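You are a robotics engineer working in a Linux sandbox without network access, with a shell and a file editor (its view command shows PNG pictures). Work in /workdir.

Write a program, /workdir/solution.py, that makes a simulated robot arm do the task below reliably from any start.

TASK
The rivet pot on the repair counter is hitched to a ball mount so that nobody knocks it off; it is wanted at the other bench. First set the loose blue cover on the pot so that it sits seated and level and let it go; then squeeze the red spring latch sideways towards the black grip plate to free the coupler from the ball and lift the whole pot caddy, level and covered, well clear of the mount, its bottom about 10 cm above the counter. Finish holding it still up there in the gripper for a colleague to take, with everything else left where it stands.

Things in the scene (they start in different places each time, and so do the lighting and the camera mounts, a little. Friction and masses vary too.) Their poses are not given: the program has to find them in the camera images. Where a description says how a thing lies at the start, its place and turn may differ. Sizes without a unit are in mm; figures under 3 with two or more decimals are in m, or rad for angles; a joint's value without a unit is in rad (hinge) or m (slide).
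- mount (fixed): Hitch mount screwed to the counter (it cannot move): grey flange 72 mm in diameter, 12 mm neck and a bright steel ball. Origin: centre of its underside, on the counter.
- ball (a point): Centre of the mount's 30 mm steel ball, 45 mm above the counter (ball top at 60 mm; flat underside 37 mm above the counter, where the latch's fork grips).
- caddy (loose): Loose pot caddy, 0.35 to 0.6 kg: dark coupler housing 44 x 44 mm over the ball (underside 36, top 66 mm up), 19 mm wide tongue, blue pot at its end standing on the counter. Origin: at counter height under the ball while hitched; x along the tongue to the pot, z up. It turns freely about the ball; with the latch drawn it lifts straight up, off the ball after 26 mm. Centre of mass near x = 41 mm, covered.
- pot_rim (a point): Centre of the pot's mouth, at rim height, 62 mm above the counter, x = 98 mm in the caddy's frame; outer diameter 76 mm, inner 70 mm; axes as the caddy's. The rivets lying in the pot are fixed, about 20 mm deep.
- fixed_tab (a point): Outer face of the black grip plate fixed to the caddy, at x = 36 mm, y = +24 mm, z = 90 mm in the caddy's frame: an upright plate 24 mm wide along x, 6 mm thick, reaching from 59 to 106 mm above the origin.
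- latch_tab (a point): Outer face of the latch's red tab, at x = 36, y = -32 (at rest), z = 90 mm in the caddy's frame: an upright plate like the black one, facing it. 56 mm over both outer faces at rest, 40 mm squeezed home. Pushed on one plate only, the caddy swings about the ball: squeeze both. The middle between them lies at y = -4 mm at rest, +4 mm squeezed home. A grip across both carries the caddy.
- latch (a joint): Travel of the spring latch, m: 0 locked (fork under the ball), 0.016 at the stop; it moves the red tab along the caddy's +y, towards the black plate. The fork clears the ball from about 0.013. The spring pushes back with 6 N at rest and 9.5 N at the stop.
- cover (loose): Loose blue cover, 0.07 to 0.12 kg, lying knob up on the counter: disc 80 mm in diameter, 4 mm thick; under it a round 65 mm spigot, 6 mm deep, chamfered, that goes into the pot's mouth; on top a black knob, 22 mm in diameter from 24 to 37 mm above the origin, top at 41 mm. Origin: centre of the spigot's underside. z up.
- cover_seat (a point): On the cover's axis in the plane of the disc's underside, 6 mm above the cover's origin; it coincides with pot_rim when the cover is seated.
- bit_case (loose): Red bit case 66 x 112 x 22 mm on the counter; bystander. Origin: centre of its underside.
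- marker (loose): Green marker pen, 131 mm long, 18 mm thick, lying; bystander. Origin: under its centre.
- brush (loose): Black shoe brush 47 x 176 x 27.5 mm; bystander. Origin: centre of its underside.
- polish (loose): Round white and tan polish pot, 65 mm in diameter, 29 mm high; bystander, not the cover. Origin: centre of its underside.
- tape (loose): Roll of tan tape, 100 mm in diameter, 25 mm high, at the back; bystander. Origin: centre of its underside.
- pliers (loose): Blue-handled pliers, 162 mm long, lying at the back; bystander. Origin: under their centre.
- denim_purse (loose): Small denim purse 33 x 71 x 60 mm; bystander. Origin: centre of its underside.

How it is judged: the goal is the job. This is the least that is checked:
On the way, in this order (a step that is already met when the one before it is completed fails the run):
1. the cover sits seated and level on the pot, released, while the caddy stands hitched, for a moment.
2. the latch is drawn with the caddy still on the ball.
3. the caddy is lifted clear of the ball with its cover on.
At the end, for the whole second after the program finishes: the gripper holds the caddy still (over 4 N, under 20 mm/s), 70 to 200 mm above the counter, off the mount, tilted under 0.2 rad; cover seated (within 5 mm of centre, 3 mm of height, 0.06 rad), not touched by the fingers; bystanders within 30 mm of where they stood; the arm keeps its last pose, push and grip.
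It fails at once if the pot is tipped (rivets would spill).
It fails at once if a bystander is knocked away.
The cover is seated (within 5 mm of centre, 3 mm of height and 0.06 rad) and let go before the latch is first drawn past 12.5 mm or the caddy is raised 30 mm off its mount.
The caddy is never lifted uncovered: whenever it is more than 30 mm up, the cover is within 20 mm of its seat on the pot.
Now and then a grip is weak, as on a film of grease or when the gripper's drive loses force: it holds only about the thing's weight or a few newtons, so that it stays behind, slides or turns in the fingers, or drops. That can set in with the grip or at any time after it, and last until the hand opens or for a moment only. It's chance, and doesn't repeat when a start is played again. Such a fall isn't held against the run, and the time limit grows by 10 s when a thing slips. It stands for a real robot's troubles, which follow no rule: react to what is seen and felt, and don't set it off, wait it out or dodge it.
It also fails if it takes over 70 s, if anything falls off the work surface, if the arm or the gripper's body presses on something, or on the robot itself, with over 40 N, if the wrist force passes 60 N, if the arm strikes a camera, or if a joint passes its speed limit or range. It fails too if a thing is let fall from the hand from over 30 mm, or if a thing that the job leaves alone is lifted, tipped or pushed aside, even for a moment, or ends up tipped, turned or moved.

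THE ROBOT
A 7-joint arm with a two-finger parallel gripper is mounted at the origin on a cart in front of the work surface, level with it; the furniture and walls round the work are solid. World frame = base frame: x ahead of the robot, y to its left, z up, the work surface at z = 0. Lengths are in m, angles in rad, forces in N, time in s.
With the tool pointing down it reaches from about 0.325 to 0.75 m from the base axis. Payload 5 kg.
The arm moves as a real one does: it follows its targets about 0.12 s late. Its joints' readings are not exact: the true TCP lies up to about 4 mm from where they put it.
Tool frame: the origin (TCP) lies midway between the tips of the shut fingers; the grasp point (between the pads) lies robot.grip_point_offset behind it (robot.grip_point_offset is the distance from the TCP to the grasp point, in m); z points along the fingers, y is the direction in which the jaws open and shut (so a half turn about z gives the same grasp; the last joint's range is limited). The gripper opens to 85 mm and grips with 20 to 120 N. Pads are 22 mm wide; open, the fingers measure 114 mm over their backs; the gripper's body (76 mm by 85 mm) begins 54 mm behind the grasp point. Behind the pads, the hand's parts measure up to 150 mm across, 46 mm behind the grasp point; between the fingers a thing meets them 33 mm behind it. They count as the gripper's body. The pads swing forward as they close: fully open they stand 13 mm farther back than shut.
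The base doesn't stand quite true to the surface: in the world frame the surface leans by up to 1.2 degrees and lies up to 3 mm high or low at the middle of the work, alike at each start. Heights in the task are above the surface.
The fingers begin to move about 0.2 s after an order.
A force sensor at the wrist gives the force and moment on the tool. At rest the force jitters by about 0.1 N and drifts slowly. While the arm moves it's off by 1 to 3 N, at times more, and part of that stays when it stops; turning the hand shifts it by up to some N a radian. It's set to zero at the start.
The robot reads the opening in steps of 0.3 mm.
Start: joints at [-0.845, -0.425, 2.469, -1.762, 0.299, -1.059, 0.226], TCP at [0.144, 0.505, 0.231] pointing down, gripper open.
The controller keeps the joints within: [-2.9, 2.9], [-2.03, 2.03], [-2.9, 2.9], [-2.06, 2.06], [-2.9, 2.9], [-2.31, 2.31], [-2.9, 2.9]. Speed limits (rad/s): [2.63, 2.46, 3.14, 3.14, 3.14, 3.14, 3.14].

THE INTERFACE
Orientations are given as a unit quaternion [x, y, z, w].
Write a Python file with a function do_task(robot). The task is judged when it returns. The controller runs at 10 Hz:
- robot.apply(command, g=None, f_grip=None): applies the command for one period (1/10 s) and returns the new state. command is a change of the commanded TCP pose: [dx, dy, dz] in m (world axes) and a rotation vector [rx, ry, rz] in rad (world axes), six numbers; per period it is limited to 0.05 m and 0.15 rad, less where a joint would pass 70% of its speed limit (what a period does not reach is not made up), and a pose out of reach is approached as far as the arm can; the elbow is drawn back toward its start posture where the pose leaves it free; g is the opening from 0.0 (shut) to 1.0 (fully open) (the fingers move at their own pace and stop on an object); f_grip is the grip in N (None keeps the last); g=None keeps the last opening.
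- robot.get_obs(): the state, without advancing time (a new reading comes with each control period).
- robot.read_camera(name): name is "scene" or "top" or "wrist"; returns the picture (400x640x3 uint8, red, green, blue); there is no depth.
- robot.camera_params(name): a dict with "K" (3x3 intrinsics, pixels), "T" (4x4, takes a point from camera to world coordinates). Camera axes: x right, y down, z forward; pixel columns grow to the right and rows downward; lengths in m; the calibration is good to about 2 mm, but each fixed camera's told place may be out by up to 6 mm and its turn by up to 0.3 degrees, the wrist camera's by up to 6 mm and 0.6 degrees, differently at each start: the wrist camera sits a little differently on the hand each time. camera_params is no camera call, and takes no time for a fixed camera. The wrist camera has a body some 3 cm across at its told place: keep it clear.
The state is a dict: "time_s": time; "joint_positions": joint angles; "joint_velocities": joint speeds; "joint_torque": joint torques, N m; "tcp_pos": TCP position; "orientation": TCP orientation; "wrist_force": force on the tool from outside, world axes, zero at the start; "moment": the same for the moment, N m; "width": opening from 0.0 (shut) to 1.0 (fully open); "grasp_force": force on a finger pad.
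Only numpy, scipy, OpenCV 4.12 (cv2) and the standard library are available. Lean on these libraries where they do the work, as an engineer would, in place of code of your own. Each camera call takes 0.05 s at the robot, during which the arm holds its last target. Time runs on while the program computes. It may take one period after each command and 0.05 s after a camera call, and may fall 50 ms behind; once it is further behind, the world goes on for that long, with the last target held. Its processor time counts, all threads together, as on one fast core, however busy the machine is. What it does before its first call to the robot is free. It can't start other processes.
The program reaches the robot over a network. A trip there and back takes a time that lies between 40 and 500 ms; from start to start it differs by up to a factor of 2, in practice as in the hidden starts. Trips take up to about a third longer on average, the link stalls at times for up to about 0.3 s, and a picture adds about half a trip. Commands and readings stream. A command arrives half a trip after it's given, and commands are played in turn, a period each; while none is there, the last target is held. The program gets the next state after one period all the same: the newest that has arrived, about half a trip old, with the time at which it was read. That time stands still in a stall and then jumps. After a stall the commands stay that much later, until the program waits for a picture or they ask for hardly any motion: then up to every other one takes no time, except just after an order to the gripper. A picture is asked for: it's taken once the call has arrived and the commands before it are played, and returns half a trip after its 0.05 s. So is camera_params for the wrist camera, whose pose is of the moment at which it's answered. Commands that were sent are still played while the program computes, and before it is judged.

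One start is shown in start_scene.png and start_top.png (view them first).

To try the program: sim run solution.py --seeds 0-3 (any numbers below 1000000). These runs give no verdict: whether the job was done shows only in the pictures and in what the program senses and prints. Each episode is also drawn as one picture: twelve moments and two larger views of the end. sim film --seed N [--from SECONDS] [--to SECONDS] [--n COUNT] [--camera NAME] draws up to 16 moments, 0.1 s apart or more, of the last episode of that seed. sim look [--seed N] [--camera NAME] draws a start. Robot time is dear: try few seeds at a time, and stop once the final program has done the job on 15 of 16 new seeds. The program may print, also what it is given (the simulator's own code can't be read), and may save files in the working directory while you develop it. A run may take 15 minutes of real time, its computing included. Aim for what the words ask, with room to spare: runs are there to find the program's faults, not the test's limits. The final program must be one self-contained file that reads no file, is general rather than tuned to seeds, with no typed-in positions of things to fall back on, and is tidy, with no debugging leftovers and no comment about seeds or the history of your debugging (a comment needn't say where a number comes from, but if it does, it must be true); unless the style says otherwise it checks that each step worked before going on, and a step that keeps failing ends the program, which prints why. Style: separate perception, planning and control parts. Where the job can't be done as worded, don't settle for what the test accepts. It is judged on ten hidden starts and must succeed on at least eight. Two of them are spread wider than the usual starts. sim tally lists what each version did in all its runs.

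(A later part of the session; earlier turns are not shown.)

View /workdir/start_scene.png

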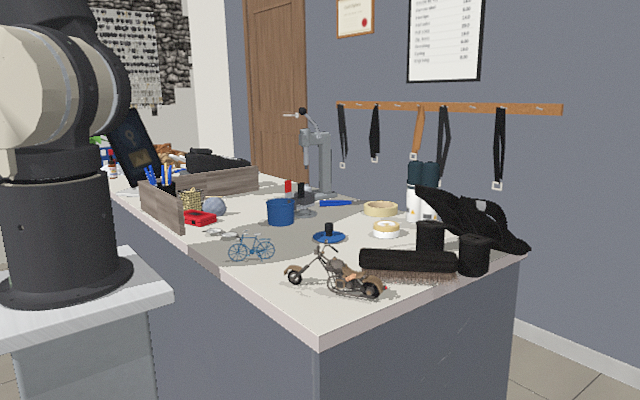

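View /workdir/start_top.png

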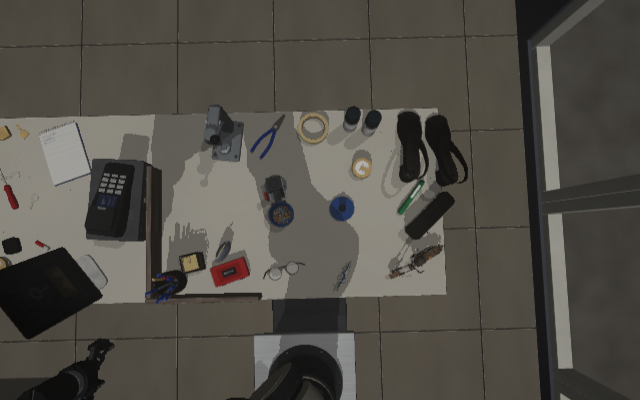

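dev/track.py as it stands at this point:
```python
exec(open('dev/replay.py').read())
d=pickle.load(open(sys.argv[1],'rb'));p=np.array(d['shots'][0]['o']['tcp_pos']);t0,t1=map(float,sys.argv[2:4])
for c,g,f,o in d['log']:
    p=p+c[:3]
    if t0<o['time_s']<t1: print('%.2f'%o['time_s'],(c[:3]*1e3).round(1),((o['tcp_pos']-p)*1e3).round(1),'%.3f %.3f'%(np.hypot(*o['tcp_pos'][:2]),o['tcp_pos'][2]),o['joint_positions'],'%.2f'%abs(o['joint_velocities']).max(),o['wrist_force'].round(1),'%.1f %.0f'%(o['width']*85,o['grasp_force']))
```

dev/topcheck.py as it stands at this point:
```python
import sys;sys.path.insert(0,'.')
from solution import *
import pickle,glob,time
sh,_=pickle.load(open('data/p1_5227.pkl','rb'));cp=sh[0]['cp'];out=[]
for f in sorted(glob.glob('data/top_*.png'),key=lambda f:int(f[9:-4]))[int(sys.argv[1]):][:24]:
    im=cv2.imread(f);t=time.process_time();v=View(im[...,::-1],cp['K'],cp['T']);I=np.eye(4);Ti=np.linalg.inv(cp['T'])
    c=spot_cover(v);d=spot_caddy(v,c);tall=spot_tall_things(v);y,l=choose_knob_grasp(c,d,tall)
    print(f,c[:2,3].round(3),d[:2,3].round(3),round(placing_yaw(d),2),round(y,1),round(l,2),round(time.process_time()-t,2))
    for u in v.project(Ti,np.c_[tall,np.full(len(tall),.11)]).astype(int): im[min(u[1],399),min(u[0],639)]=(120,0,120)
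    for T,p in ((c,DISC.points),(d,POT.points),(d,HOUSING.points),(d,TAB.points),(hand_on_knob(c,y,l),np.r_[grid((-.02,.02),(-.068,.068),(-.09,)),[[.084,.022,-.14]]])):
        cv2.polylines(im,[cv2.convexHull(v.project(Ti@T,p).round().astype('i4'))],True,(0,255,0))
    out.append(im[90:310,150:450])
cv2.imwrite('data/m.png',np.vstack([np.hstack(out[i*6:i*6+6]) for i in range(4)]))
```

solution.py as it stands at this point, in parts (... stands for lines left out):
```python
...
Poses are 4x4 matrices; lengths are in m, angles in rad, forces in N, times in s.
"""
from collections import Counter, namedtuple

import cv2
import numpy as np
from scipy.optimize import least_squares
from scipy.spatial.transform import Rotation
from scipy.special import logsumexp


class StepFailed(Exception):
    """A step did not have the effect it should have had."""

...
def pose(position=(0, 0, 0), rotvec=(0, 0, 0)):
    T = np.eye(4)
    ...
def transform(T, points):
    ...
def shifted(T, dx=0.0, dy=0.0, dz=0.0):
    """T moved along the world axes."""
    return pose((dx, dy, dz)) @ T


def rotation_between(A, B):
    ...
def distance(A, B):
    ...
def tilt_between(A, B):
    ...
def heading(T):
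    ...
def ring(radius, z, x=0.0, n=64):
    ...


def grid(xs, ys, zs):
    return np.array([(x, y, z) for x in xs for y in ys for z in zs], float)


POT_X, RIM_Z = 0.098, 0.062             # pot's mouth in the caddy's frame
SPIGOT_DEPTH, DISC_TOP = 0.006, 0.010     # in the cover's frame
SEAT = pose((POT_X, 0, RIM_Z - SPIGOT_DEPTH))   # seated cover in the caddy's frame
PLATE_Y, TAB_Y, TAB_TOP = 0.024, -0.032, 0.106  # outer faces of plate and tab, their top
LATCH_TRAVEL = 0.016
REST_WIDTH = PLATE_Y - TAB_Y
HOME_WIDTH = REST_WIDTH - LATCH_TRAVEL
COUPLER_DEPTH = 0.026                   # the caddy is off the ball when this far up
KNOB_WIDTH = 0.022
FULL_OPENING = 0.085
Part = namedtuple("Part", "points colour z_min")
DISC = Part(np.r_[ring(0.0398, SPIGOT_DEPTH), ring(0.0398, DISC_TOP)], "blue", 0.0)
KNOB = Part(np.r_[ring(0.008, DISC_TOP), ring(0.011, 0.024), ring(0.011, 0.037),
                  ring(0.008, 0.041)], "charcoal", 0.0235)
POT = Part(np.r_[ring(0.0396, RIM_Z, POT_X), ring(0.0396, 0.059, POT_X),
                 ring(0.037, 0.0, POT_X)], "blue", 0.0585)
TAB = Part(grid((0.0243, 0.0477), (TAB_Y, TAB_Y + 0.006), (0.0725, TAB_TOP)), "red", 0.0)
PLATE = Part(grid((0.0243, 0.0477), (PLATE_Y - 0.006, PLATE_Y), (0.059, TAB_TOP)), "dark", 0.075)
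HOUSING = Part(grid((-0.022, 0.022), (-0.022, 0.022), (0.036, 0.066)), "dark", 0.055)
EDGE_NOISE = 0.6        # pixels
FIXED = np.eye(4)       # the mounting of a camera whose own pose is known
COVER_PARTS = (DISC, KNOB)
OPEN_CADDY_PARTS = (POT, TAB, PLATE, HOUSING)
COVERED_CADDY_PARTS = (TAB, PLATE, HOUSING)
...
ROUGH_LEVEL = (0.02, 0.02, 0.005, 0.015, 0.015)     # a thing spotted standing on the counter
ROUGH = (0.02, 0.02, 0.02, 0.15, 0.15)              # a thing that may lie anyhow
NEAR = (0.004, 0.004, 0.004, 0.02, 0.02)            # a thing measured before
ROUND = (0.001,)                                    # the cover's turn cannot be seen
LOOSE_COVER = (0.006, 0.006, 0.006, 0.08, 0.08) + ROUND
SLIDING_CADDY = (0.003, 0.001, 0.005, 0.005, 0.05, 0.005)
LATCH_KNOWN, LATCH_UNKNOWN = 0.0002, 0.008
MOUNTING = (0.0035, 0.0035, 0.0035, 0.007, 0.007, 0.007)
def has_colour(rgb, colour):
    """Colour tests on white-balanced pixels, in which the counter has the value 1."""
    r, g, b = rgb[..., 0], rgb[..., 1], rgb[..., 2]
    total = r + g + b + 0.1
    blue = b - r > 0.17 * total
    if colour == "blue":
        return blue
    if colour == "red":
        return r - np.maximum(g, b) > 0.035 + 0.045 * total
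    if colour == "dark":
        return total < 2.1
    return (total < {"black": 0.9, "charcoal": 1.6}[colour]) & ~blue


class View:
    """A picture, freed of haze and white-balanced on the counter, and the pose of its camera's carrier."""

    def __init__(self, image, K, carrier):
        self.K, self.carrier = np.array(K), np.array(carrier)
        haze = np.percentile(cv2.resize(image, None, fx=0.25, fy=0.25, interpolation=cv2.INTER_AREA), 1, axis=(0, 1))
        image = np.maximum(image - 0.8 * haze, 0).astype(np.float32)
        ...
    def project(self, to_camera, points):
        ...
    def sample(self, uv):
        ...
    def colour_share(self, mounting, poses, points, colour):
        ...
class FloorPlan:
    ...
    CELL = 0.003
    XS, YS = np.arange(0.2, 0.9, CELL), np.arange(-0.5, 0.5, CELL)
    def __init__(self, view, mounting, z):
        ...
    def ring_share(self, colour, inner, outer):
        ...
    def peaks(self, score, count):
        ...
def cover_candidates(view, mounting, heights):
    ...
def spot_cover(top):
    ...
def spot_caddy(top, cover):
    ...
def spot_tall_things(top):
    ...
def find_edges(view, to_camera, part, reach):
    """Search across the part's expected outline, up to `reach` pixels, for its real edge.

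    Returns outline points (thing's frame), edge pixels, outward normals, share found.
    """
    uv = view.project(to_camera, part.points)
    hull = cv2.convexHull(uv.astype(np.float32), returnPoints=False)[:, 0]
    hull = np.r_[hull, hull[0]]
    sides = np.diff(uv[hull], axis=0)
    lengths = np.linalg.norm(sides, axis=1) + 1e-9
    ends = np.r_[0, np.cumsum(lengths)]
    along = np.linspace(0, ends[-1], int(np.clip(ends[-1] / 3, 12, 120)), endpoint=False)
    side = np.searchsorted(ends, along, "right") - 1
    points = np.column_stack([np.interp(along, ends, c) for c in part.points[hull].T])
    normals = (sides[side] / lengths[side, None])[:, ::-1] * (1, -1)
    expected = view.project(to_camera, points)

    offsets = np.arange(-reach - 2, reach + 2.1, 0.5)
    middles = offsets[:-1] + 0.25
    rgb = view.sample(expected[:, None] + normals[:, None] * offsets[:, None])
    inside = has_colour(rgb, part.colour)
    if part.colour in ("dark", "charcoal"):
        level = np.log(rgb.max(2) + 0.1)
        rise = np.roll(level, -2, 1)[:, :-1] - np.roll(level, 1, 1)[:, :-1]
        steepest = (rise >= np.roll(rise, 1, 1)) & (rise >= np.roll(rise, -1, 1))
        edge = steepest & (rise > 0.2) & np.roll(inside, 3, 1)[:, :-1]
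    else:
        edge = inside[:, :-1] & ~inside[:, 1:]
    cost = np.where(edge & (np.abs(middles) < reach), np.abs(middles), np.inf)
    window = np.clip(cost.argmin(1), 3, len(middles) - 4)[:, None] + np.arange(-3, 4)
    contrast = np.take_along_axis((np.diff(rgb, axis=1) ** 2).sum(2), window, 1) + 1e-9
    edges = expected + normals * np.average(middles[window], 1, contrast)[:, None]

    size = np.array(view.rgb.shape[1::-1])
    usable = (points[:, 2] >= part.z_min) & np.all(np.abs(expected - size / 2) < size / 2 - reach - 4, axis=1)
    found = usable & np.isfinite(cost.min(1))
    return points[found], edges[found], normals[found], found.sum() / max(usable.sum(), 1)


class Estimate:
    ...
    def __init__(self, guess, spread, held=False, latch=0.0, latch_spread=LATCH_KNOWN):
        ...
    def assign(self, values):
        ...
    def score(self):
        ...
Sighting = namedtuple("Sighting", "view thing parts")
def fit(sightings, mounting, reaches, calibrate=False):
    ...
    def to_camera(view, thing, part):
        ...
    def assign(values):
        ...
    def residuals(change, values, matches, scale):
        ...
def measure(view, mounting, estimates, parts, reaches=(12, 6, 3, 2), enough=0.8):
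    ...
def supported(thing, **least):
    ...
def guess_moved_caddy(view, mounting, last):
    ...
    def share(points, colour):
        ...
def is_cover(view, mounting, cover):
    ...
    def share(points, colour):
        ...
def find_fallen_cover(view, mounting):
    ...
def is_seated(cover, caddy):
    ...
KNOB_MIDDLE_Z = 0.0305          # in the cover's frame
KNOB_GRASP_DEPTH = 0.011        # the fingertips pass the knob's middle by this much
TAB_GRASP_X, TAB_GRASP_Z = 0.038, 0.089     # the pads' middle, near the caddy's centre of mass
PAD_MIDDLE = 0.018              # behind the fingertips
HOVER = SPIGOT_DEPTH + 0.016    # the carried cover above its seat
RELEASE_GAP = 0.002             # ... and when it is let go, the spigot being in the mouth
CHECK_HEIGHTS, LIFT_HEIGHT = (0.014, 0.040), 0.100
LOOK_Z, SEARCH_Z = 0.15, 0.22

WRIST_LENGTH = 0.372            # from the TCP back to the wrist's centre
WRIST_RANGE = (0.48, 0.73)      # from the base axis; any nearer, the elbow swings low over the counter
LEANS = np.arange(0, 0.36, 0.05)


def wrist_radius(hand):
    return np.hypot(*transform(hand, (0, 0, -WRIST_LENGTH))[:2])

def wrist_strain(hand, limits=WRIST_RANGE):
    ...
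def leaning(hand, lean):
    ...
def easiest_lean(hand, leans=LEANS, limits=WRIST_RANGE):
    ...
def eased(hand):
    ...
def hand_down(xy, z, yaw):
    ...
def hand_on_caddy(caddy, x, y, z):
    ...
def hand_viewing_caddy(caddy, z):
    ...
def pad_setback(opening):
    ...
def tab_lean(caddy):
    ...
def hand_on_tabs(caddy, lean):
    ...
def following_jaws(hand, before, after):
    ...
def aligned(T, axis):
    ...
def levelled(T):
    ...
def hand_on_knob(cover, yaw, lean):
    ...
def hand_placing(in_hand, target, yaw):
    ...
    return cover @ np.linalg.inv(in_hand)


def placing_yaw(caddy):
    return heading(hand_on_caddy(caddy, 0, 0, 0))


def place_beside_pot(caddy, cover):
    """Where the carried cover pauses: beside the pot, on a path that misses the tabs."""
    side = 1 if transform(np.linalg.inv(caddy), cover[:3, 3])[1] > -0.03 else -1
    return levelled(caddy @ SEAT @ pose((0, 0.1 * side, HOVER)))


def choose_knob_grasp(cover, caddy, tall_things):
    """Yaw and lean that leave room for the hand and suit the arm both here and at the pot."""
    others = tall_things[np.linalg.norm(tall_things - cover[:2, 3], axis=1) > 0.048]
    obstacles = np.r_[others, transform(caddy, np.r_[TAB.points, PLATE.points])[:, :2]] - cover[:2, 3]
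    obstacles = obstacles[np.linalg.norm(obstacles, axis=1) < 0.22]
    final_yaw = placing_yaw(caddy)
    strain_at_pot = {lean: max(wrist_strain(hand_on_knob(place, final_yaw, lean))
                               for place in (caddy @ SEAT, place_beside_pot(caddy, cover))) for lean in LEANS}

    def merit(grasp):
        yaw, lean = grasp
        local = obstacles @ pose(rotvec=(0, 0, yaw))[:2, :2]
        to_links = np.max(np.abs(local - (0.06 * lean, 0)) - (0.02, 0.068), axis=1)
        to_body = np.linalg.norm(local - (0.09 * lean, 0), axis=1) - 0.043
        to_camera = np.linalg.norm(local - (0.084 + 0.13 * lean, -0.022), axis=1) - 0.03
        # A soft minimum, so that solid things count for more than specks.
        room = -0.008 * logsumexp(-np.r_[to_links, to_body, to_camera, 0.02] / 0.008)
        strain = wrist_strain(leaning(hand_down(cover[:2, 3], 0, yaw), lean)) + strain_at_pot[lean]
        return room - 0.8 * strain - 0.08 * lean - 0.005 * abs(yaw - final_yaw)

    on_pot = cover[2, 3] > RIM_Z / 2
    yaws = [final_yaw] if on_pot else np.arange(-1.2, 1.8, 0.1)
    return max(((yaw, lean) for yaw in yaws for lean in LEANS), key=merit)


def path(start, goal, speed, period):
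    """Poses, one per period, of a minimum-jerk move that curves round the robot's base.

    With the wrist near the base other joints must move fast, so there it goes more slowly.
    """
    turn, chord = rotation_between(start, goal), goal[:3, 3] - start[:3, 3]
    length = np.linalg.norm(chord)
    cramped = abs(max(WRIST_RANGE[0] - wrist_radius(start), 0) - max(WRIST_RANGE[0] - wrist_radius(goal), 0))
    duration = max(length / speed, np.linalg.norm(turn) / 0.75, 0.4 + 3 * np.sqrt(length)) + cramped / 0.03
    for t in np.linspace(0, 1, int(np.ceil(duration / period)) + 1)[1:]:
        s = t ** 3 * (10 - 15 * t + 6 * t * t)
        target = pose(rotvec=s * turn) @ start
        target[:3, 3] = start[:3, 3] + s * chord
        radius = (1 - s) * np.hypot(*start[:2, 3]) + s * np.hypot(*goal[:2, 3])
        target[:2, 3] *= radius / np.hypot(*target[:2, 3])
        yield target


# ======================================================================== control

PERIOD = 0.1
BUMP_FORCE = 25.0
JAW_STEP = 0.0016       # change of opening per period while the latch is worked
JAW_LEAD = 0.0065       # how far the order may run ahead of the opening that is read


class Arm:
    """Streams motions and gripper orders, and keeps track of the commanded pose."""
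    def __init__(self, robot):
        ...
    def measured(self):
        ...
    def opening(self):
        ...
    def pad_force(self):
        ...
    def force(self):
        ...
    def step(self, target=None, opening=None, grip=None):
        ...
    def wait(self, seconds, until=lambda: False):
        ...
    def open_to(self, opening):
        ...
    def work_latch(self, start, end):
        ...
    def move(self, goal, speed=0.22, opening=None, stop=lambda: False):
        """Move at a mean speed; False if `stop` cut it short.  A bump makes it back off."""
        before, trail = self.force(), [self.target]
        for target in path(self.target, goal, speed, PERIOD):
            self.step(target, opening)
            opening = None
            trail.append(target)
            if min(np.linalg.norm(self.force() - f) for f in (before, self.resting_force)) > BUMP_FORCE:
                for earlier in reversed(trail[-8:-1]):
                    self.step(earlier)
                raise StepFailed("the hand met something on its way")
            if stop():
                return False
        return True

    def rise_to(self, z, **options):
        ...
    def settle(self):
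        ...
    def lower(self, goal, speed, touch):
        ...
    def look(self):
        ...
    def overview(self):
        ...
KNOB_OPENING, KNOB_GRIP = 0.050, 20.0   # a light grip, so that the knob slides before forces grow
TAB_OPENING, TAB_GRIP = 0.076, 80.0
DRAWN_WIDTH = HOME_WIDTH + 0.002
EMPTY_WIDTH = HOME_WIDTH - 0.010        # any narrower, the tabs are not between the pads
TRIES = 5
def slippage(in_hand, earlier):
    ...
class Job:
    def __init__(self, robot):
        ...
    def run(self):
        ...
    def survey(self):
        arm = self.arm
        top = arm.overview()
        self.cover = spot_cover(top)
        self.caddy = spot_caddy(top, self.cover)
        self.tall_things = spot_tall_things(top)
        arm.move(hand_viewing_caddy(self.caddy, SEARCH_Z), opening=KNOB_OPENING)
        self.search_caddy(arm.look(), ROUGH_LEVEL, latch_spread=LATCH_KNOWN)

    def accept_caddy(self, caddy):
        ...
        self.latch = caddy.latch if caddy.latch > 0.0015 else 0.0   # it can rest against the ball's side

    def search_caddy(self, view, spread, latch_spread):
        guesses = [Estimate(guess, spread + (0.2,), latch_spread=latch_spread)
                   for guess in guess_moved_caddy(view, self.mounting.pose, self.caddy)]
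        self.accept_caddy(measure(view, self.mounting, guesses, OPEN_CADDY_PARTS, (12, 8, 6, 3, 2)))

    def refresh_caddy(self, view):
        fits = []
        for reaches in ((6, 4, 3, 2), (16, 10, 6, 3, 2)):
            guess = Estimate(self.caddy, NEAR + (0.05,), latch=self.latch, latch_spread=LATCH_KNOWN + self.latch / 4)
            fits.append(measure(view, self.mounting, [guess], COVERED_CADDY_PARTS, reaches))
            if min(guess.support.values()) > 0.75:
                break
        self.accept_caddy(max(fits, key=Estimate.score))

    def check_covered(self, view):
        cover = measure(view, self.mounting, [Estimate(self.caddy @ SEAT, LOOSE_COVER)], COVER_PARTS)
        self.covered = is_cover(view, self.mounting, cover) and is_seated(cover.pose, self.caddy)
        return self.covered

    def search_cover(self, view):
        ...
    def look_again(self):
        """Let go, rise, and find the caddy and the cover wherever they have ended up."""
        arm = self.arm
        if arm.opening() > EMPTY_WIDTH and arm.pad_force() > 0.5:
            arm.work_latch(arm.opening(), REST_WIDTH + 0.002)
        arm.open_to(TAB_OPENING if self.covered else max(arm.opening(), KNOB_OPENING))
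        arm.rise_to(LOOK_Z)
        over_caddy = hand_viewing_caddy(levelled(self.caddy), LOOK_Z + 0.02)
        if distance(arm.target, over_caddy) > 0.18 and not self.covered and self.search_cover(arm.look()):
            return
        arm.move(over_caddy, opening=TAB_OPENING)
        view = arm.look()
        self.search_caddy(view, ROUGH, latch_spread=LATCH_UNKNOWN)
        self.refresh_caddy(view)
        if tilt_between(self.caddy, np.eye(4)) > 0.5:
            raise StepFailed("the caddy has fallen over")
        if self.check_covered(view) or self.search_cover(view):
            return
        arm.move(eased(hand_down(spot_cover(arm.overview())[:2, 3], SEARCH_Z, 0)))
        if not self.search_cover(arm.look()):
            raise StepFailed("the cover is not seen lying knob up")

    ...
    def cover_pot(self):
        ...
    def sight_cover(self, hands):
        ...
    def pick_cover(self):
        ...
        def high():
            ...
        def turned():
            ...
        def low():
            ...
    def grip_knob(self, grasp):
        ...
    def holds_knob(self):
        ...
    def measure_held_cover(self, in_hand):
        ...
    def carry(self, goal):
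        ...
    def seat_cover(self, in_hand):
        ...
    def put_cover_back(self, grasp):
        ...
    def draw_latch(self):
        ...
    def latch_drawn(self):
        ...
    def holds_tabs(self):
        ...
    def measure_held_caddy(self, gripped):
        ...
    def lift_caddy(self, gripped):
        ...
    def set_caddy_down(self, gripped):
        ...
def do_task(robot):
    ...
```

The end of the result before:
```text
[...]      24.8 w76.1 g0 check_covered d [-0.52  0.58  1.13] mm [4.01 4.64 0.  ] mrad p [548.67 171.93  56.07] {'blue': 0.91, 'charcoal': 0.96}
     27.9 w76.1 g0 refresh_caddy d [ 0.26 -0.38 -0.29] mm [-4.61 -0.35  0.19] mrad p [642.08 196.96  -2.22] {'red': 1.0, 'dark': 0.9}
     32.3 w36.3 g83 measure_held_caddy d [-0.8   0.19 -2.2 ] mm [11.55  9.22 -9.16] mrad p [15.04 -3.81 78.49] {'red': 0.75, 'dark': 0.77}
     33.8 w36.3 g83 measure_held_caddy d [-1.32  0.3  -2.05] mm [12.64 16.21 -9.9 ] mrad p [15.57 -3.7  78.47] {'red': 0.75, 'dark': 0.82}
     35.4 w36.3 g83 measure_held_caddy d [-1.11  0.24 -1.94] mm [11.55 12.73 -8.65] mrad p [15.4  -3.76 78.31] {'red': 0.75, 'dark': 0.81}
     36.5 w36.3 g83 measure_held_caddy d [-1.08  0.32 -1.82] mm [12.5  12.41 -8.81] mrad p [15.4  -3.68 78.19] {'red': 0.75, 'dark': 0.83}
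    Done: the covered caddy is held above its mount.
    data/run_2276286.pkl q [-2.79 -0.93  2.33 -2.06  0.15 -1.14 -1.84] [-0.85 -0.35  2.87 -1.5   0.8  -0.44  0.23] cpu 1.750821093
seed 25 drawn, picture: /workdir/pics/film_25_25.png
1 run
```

```bash
cd /workdir; python3 - <<'E'
exec(open('dev/ed.py').read())
between('def place_beside_pot','def choose_knob','''def place_beside_pot(caddy, cover):
    """Where the carried cover pauses: beside the pot, and above the tabs if its way leads near them."""
    side = 1 if transform(np.linalg.inv(caddy), cover[:3, 3])[1] > -0.03 else -1
    beside = levelled(caddy @ SEAT @ pose((0, 0.1 * side, HOVER)))
    way = [T[:2, 3] for T in path(cover, beside, speed=0.1)]
    if cdist(way, transform(caddy, BOTH_TABS)[:, :2]).min() < 0.06:
        return shifted(beside, dz=TAB_TOP - RIM_Z)
    return beside


''')
rep("transform(caddy, np.r_[TAB.points, PLATE.points])","transform(caddy, BOTH_TABS)")
rep("LOOK_Z, SEARCH_Z = 0.15, 0.22\n","LOOK_Z, SEARCH_Z = 0.15, 0.22\nBOTH_TABS = np.r_[TAB.points, PLATE.points]\nPERIOD = 0.1\n")
rep("PERIOD = 0.1\nBUMP","BUMP")
rep("def path(start, goal, speed, period):","def path(start, goal, speed):");rep("duration / period","duration / PERIOD");rep("path(self.target, goal, speed, PERIOD)","path(self.target, goal, speed)")
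rep("from scipy.spatial.transform","from scipy.spatial.distance import cdist\nfrom scipy.spatial.transform")
between("    strain_at_pot = {","\n    def merit","""    places = (caddy @ SEAT, place_beside_pot(caddy, cover))
    strain_at_pot = {lean: max(wrist_strain(hand_on_knob(place, final_yaw, lean)) for place in places)
                     for lean in LEANS}
""")
between('    def refresh_caddy','    def check_covered','''    def refresh_caddy(self, view):
        """Fit the caddy near where it was last seen, with narrow and wide edge searches."""
        fits = []
        for reaches in ((6, 4, 3, 2), (16, 10, 6, 3, 2), (12, 6, 6, 4, 2)):
            caddy = Estimate(self.caddy, NEAR + (0.05,), latch=self.latch, latch_spread=LATCH_KNOWN + self.latch / 4)
            fit([Sighting(view, caddy, COVERED_CADDY_PARTS)], self.mounting, reaches)
            fits.append(caddy)
        self.accept_caddy(max(fits, key=Estimate.score))

''')
rep('''        self.search_caddy(arm.look(), ROUGH_LEVEL, latch_spread=LATCH_KNOWN)
''','''        try:
            self.search_caddy(arm.look(), ROUGH_LEVEL, LATCH_KNOWN)
        except StepFailed:
            arm.move(hand_viewing_caddy(self.caddy, LOOK_Z))
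            self.search_caddy(arm.look(), ROUGH_LEVEL, LATCH_KNOWN)
''')
rep("ROUGH, latch_spread=LATCH_UNKNOWN)","ROUGH, LATCH_UNKNOWN)")
rep("SPIGOT_DEPTH, DISC_TOP = 0.006, 0.010     # in","SPIGOT_DEPTH, DISC_TOP = 0.006, 0.010   # in")
rep('''    """A picture, freed of haze and white-balanced on the counter, and the pose of its camera's carrier."""''','''    """A picture, freed of haze and white-balanced on the counter.

    The carrier is the pose of what holds the camera: the hand, or a fixed camera itself.
    """''')
rep('''"""T moved along the world axes."""''','''"""T moved along the axes of the frame it is given in."""''')
rep('''    if part.colour in ("dark", "charcoal"):
''','''    if part.colour in ("dark", "charcoal"):     # an edge in brightness, not in hue
''')
rep('''    window = np.clip(''','''    # The nearest edge is refined to the centroid of the contrast round it.
    window = np.clip(''')
save()
E
sed -n '345,640p' solution.py; python3 - <<'E'
exec(open('dev/replay.py').read())
import glob
sh,_=pickle.load(open('data/p1_5227.pkl','rb'));cp=sh[0]['cp']
for f in sorted(glob.glob('data/top_*.png'),key=lambda f:int(f[9:-4])):
    v=View(cv2.imread(f)[...,::-1],cp['K'],cp['T']);c=spot_cover(v);d=spot_caddy(v,c);b=place_beside_pot(d,c)
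    if b[2,3]>.1: print(f,transform(np.linalg.inv(d),c[:3,3]))
E
```

```text
    return all(thing.support[colour] >= share for colour, share in least.items())


def guess_moved_caddy(view, mounting, last):
    """Likely poses of a caddy that has swung, slid, or landed with its coupler on the ball."""
    heel = (POT_X + 0.038, 0, 0)
    turns = [pose(rotvec=(0, 0, yaw)) @ pose(heel, (0, pitch, 0)) @ pose(np.negative(heel))
             for yaw in np.arange(-0.6, 0.61, 0.06) for pitch in (0, 0.1, 0.2)]
    steps = np.arange(-0.03, 0.031, 0.006)
    shifts = np.array([last @ pose(shift) for shift in grid(steps, steps, (0,))])
    poses = (shifts[:, None] @ np.array(turns)).reshape(-1, 4, 4)

    def share(points, colour):
        return view.colour_share(mounting, poses, points, colour)

    tab = grid((0.026, 0.036, 0.046), (TAB_Y + 0.003,), (0.076, 0.09, 0.104))
    score = (np.max([share(tab + (0, travel, 0), "red") for travel in (0, 0.006, 0.012)], axis=0)
             + share(grid((-0.019, 0.019), (-0.019, 0, 0.019), (0.066,)), "dark")
             + share(grid((0.026, 0.046), (PLATE_Y - 0.003,), (0.08, 0.104)), "black")
             + share(ring(0.037, RIM_Z, POT_X, 12), "blue"))
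    return poses[np.argsort(-score)[:6]]


def is_cover(view, mounting, cover):
    """Whether a fit shows the cover, knob up, and not the pot's mouth or the cover's underside."""
    def share(points, colour):
        return view.colour_share(mounting.pose, cover.pose[None], points, colour)[0]

    return (supported(cover, blue=0.35, charcoal=0.45)
            and share(np.r_[ring(0.003, 0.037), ring(0.007, 0.033)], "charcoal") > 0.9
            and share(np.r_[ring(0.02, DISC_TOP), ring(0.03, DISC_TOP)], "blue") > 0.6)


def find_fallen_cover(view, mounting):
    """Pose of a cover that lies on the counter, on the pot or against something; None if not seen."""
    tilts = [(0, 0, 0), (0.3, 0, 0), (-0.3, 0, 0), (0, 0.3, 0), (0, -0.3, 0)]
    for place in cover_candidates(view, mounting.pose, (DISC_TOP, 0.04, 0.07)):
        guesses = [Estimate(place @ pose(rotvec=tilt), ROUGH + ROUND) for tilt in tilts]
        cover = measure(view, mounting, guesses, COVER_PARTS, (16, 10, 6, 3, 2))
        if is_cover(view, mounting, cover):
            return cover.pose
    return None


def is_seated(cover, caddy):
    offset = transform(np.linalg.inv(caddy @ SEAT), cover[:3, 3])
    return np.hypot(*offset[:2]) < 0.004 and abs(offset[2]) < 0.004 and tilt_between(cover, caddy) < 0.05


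# ======================================================================= planning

KNOB_MIDDLE_Z = 0.0305          # in the cover's frame
KNOB_GRASP_DEPTH = 0.011        # the fingertips pass the knob's middle by this much
TAB_GRASP_X, TAB_GRASP_Z = 0.038, 0.089     # the pads' middle, near the caddy's centre of mass
PAD_MIDDLE = 0.018              # behind the fingertips
HOVER = SPIGOT_DEPTH + 0.016    # the carried cover above its seat
RELEASE_GAP = 0.002             # ... and when it is let go, the spigot being in the mouth
CHECK_HEIGHTS, LIFT_HEIGHT = (0.014, 0.040), 0.100
LOOK_Z, SEARCH_Z = 0.15, 0.22
BOTH_TABS = np.r_[TAB.points, PLATE.points]
PERIOD = 0.1

WRIST_LENGTH = 0.372            # from the TCP back to the wrist's centre
WRIST_RANGE = (0.48, 0.73)      # from the base axis; any nearer, the elbow swings low over the counter
LEANS = np.arange(0, 0.36, 0.05)


def wrist_radius(hand):
    return np.hypot(*transform(hand, (0, 0, -WRIST_LENGTH))[:2])


def wrist_strain(hand, limits=WRIST_RANGE):
    return abs(wrist_radius(hand) - np.clip(wrist_radius(hand), *limits))


def leaning(hand, lean):
    """The hand turned about its jaws' axis, the wrist going to the camera's side."""
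    return hand @ pose(rotvec=(0, -lean, 0))


def easiest_lean(hand, leans=LEANS, limits=WRIST_RANGE):
    return min(leans, key=lambda lean: wrist_strain(leaning(hand, lean), limits) + 0.02 * abs(lean))


def eased(hand):
    return leaning(hand, easiest_lean(hand))


def hand_down(xy, z, yaw):
    return pose((xy[0], xy[1], z), (0, 0, yaw)) @ np.diag([1.0, -1, -1, 1])


def hand_on_caddy(caddy, x, y, z):
    """Jaws across the tongue, camera on the ball's side."""
    return caddy @ pose((x, y, z)) @ np.diag([-1.0, 1, -1, 1])


def hand_viewing_caddy(caddy, z):
    return eased(hand_on_caddy(caddy, 0.075, 0, z))


def pad_setback(opening):
    """How far the pads stand behind their shut place: they swing on links, 13 mm in all."""
    link, shut = 0.057, -0.103
    return link * (np.sqrt(1 - shut ** 2) - np.sqrt(1 - (shut + opening / 2 / link) ** 2))


def tab_lean(caddy):
    """Far out the hand leans back, which keeps its camera away from the tall things at the rear."""
    upright = hand_on_caddy(caddy, TAB_GRASP_X, 0, TAB_GRASP_Z)
    return easiest_lean(upright, np.arange(-0.25, 0.21, 0.05), (WRIST_RANGE[0], 0.56))


def hand_on_tabs(caddy, lean):
    """The hand's pose with its pads at the plate and the tab, the latch at rest."""
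    middle = leaning(hand_on_caddy(caddy, TAB_GRASP_X, PLATE_Y - REST_WIDTH / 2, TAB_GRASP_Z), lean)
    return middle @ pose((0, 0, PAD_MIDDLE + pad_setback(REST_WIDTH)))


def following_jaws(hand, before, after):
    """The hand moved so that the pad on the black plate stays still while the opening changes."""
    before, after = np.clip((before, after), HOME_WIDTH, REST_WIDTH)
    return hand @ pose((0, (before - after) / 2, pad_setback(after) - pad_setback(before)))


def aligned(T, axis):
    """T turned the shortest way about its origin until its z lies along the axis."""
    turned = T.copy()
    turned[:3, :3] = Rotation.align_vectors([axis], [T[:3, 2]])[0].as_matrix() @ T[:3, :3]
    return turned


def levelled(T):
    return aligned(T, (0, 0, 1))


def hand_on_knob(cover, yaw, lean):
    knob = transform(cover, (0, 0, KNOB_MIDDLE_Z))
    return leaning(aligned(hand_down(knob, knob[2], yaw), -cover[:3, 2]), lean) @ pose((0, 0, KNOB_GRASP_DEPTH))


def hand_placing(in_hand, target, yaw):
    """The hand's pose that puts the held, round cover on the target."""
    cover = aligned(hand_down((0, 0), 0, yaw) @ in_hand, target[:3, 2])
    cover[:3, 3] = target[:3, 3]
    return cover @ np.linalg.inv(in_hand)


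def placing_yaw(caddy):
    return heading(hand_on_caddy(caddy, 0, 0, 0))


def place_beside_pot(caddy, cover):
    """Where the carried cover pauses: beside the pot, and above the tabs if its way leads near them."""
    side = 1 if transform(np.linalg.inv(caddy), cover[:3, 3])[1] > -0.03 else -1
    beside = levelled(caddy @ SEAT @ pose((0, 0.1 * side, HOVER)))
    way = [T[:2, 3] for T in path(cover, beside, speed=0.1)]
    if cdist(way, transform(caddy, BOTH_TABS)[:, :2]).min() < 0.06:
        return shifted(beside, dz=TAB_TOP - RIM_Z)
    return beside


def choose_knob_grasp(cover, caddy, tall_things):
    """Yaw and lean that leave room for the hand and suit the arm both here and at the pot."""
    others = tall_things[np.linalg.norm(tall_things - cover[:2, 3], axis=1) > 0.048]
    obstacles = np.r_[others, transform(caddy, BOTH_TABS)[:, :2]] - cover[:2, 3]
    obstacles = obstacles[np.linalg.norm(obstacles, axis=1) < 0.22]
    final_yaw = placing_yaw(caddy)
    places = (caddy @ SEAT, place_beside_pot(caddy, cover))
    strain_at_pot = {lean: max(wrist_strain(hand_on_knob(place, final_yaw, lean)) for place in places)
                     for lean in LEANS}

    def merit(grasp):
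        yaw, lean = grasp
        local = obstacles @ pose(rotvec=(0, 0, yaw))[:2, :2]
        to_links = np.max(np.abs(local - (0.06 * lean, 0)) - (0.02, 0.068), axis=1)
        to_body = np.linalg.norm(local - (0.09 * lean, 0), axis=1) - 0.043
        to_camera = np.linalg.norm(local - (0.084 + 0.13 * lean, -0.022), axis=1) - 0.03
        # A soft minimum, so that solid things count for more than specks.
        room = -0.008 * logsumexp(-np.r_[to_links, to_body, to_camera, 0.02] / 0.008)
        strain = wrist_strain(leaning(hand_down(cover[:2, 3], 0, yaw), lean)) + strain_at_pot[lean]
        return room - 0.8 * strain - 0.08 * lean - 0.005 * abs(yaw - final_yaw)

    on_pot = cover[2, 3] > RIM_Z / 2
    yaws = [final_yaw] if on_pot else np.arange(-1.2, 1.8, 0.1)
    return max(((yaw, lean) for yaw in yaws for lean in LEANS), key=merit)


def path(start, goal, speed):
    """Poses, one per period, of a minimum-jerk move that curves round the robot's base.

    With the wrist near the base other joints must move fast, so there it goes more slowly.
    """
    turn, chord = rotation_between(start, goal), goal[:3, 3] - start[:3, 3]
    length = np.linalg.norm(chord)
    cramped = abs(max(WRIST_RANGE[0] - wrist_radius(start), 0) - max(WRIST_RANGE[0] - wrist_radius(goal), 0))
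    duration = max(length / speed, np.linalg.norm(turn) / 0.75, 0.4 + 3 * np.sqrt(length)) + cramped / 0.03
    for t in np.linspace(0, 1, int(np.ceil(duration / PERIOD)) + 1)[1:]:
        s = t ** 3 * (10 - 15 * t + 6 * t * t)
        target = pose(rotvec=s * turn) @ start
        target[:3, 3] = start[:3, 3] + s * chord
        radius = (1 - s) * np.hypot(*start[:2, 3]) + s * np.hypot(*goal[:2, 3])
        target[:2, 3] *= radius / np.hypot(*target[:2, 3])
        yield target


# ======================================================================== control

BUMP_FORCE = 25.0
JAW_STEP = 0.0016       # change of opening per period while the latch is worked
JAW_LEAD = 0.0065       # how far the order may run ahead of the opening that is read


class Arm:
    """Streams motions and gripper orders, and keeps track of the commanded pose."""

    def __init__(self, robot):
        self.robot = robot
        self.state = robot.get_obs()
        self.home = self.target = self.measured()
        self.resting_force = self.force()
        params = robot.camera_params("wrist")
        self.wrist_K = params["K"]
        self.told_mounting = np.linalg.inv(self.home) @ np.array(params["T"])

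    def measured(self):
        return pose(self.state["tcp_pos"], Rotation.from_quat(self.state["orientation"]).as_rotvec())

    def opening(self):
        return self.state["width"] * FULL_OPENING

    def pad_force(self):
        return self.state["grasp_force"]

    def force(self):
        return np.array(self.state["wrist_force"])

    def step(self, target=None, opening=None, grip=None):
        target = self.target if target is None else target
        command = np.r_[target[:3, 3] - self.target[:3, 3], rotation_between(self.target, target)]
        self.state = self.robot.apply(command, None if opening is None else opening / FULL_OPENING, grip)
        self.target = target

    def wait(self, seconds, until=lambda: False):
        for _ in range(round(seconds / PERIOD)):
            if until():
                return True
            self.step()
        return until()

    def open_to(self, opening):
        self.step(opening=opening)
        if not self.wait(2.5, lambda: self.opening() > opening - 0.004):
            raise StepFailed("the gripper does not open")

    def work_latch(self, start, end):
        """Take the jaws slowly from one opening to another, the hand keeping in step with them."""
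        hand, order = self.target, start
        for _ in range(40):
            order += np.clip(end - order, -JAW_STEP, JAW_STEP)
            order = np.clip(order, self.opening() - JAW_LEAD, self.opening() + JAW_LEAD)
            self.step(following_jaws(hand, start, order), order)
            if abs(order - end) < 1e-6:
                return True
        return False

    def move(self, goal, speed=0.22, opening=None, stop=lambda: False):
        """Move at a mean speed; False if `stop` cut it short.  A bump makes it back off."""
        before, trail = self.force(), [self.target]
        for target in path(self.target, goal, speed):
            self.step(target, opening)
            opening = None
            trail.append(target)
            if min(np.linalg.norm(self.force() - f) for f in (before, self.resting_force)) > BUMP_FORCE:
                for earlier in reversed(trail[-8:-1]):
                    self.step(earlier)
                raise StepFailed("the hand met something on its way")
            if stop():
                return False
        return True

    def rise_to(self, z, **options):
        return self.target[2, 3] >= z or self.move(shifted(self.target, dz=z - self.target[2, 3]), **options)

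    def settle(self):
        """Wait until the hand is quiet on its target, making up motion the controller dropped."""
        for _ in range(3):
            readings = {}
            for _ in range(14):
                self.step()
                readings[self.state["time_s"]] = self.state["tcp_pos"]
                quiet = len(readings) >= 3 and np.ptp(list(readings.values())[-3:], axis=0).max() < 0.001
                if quiet and distance(self.measured(), self.target) < 0.003:
                    self.resting_force = self.force()
                    return
            goal, self.target = self.target, self.measured()
```

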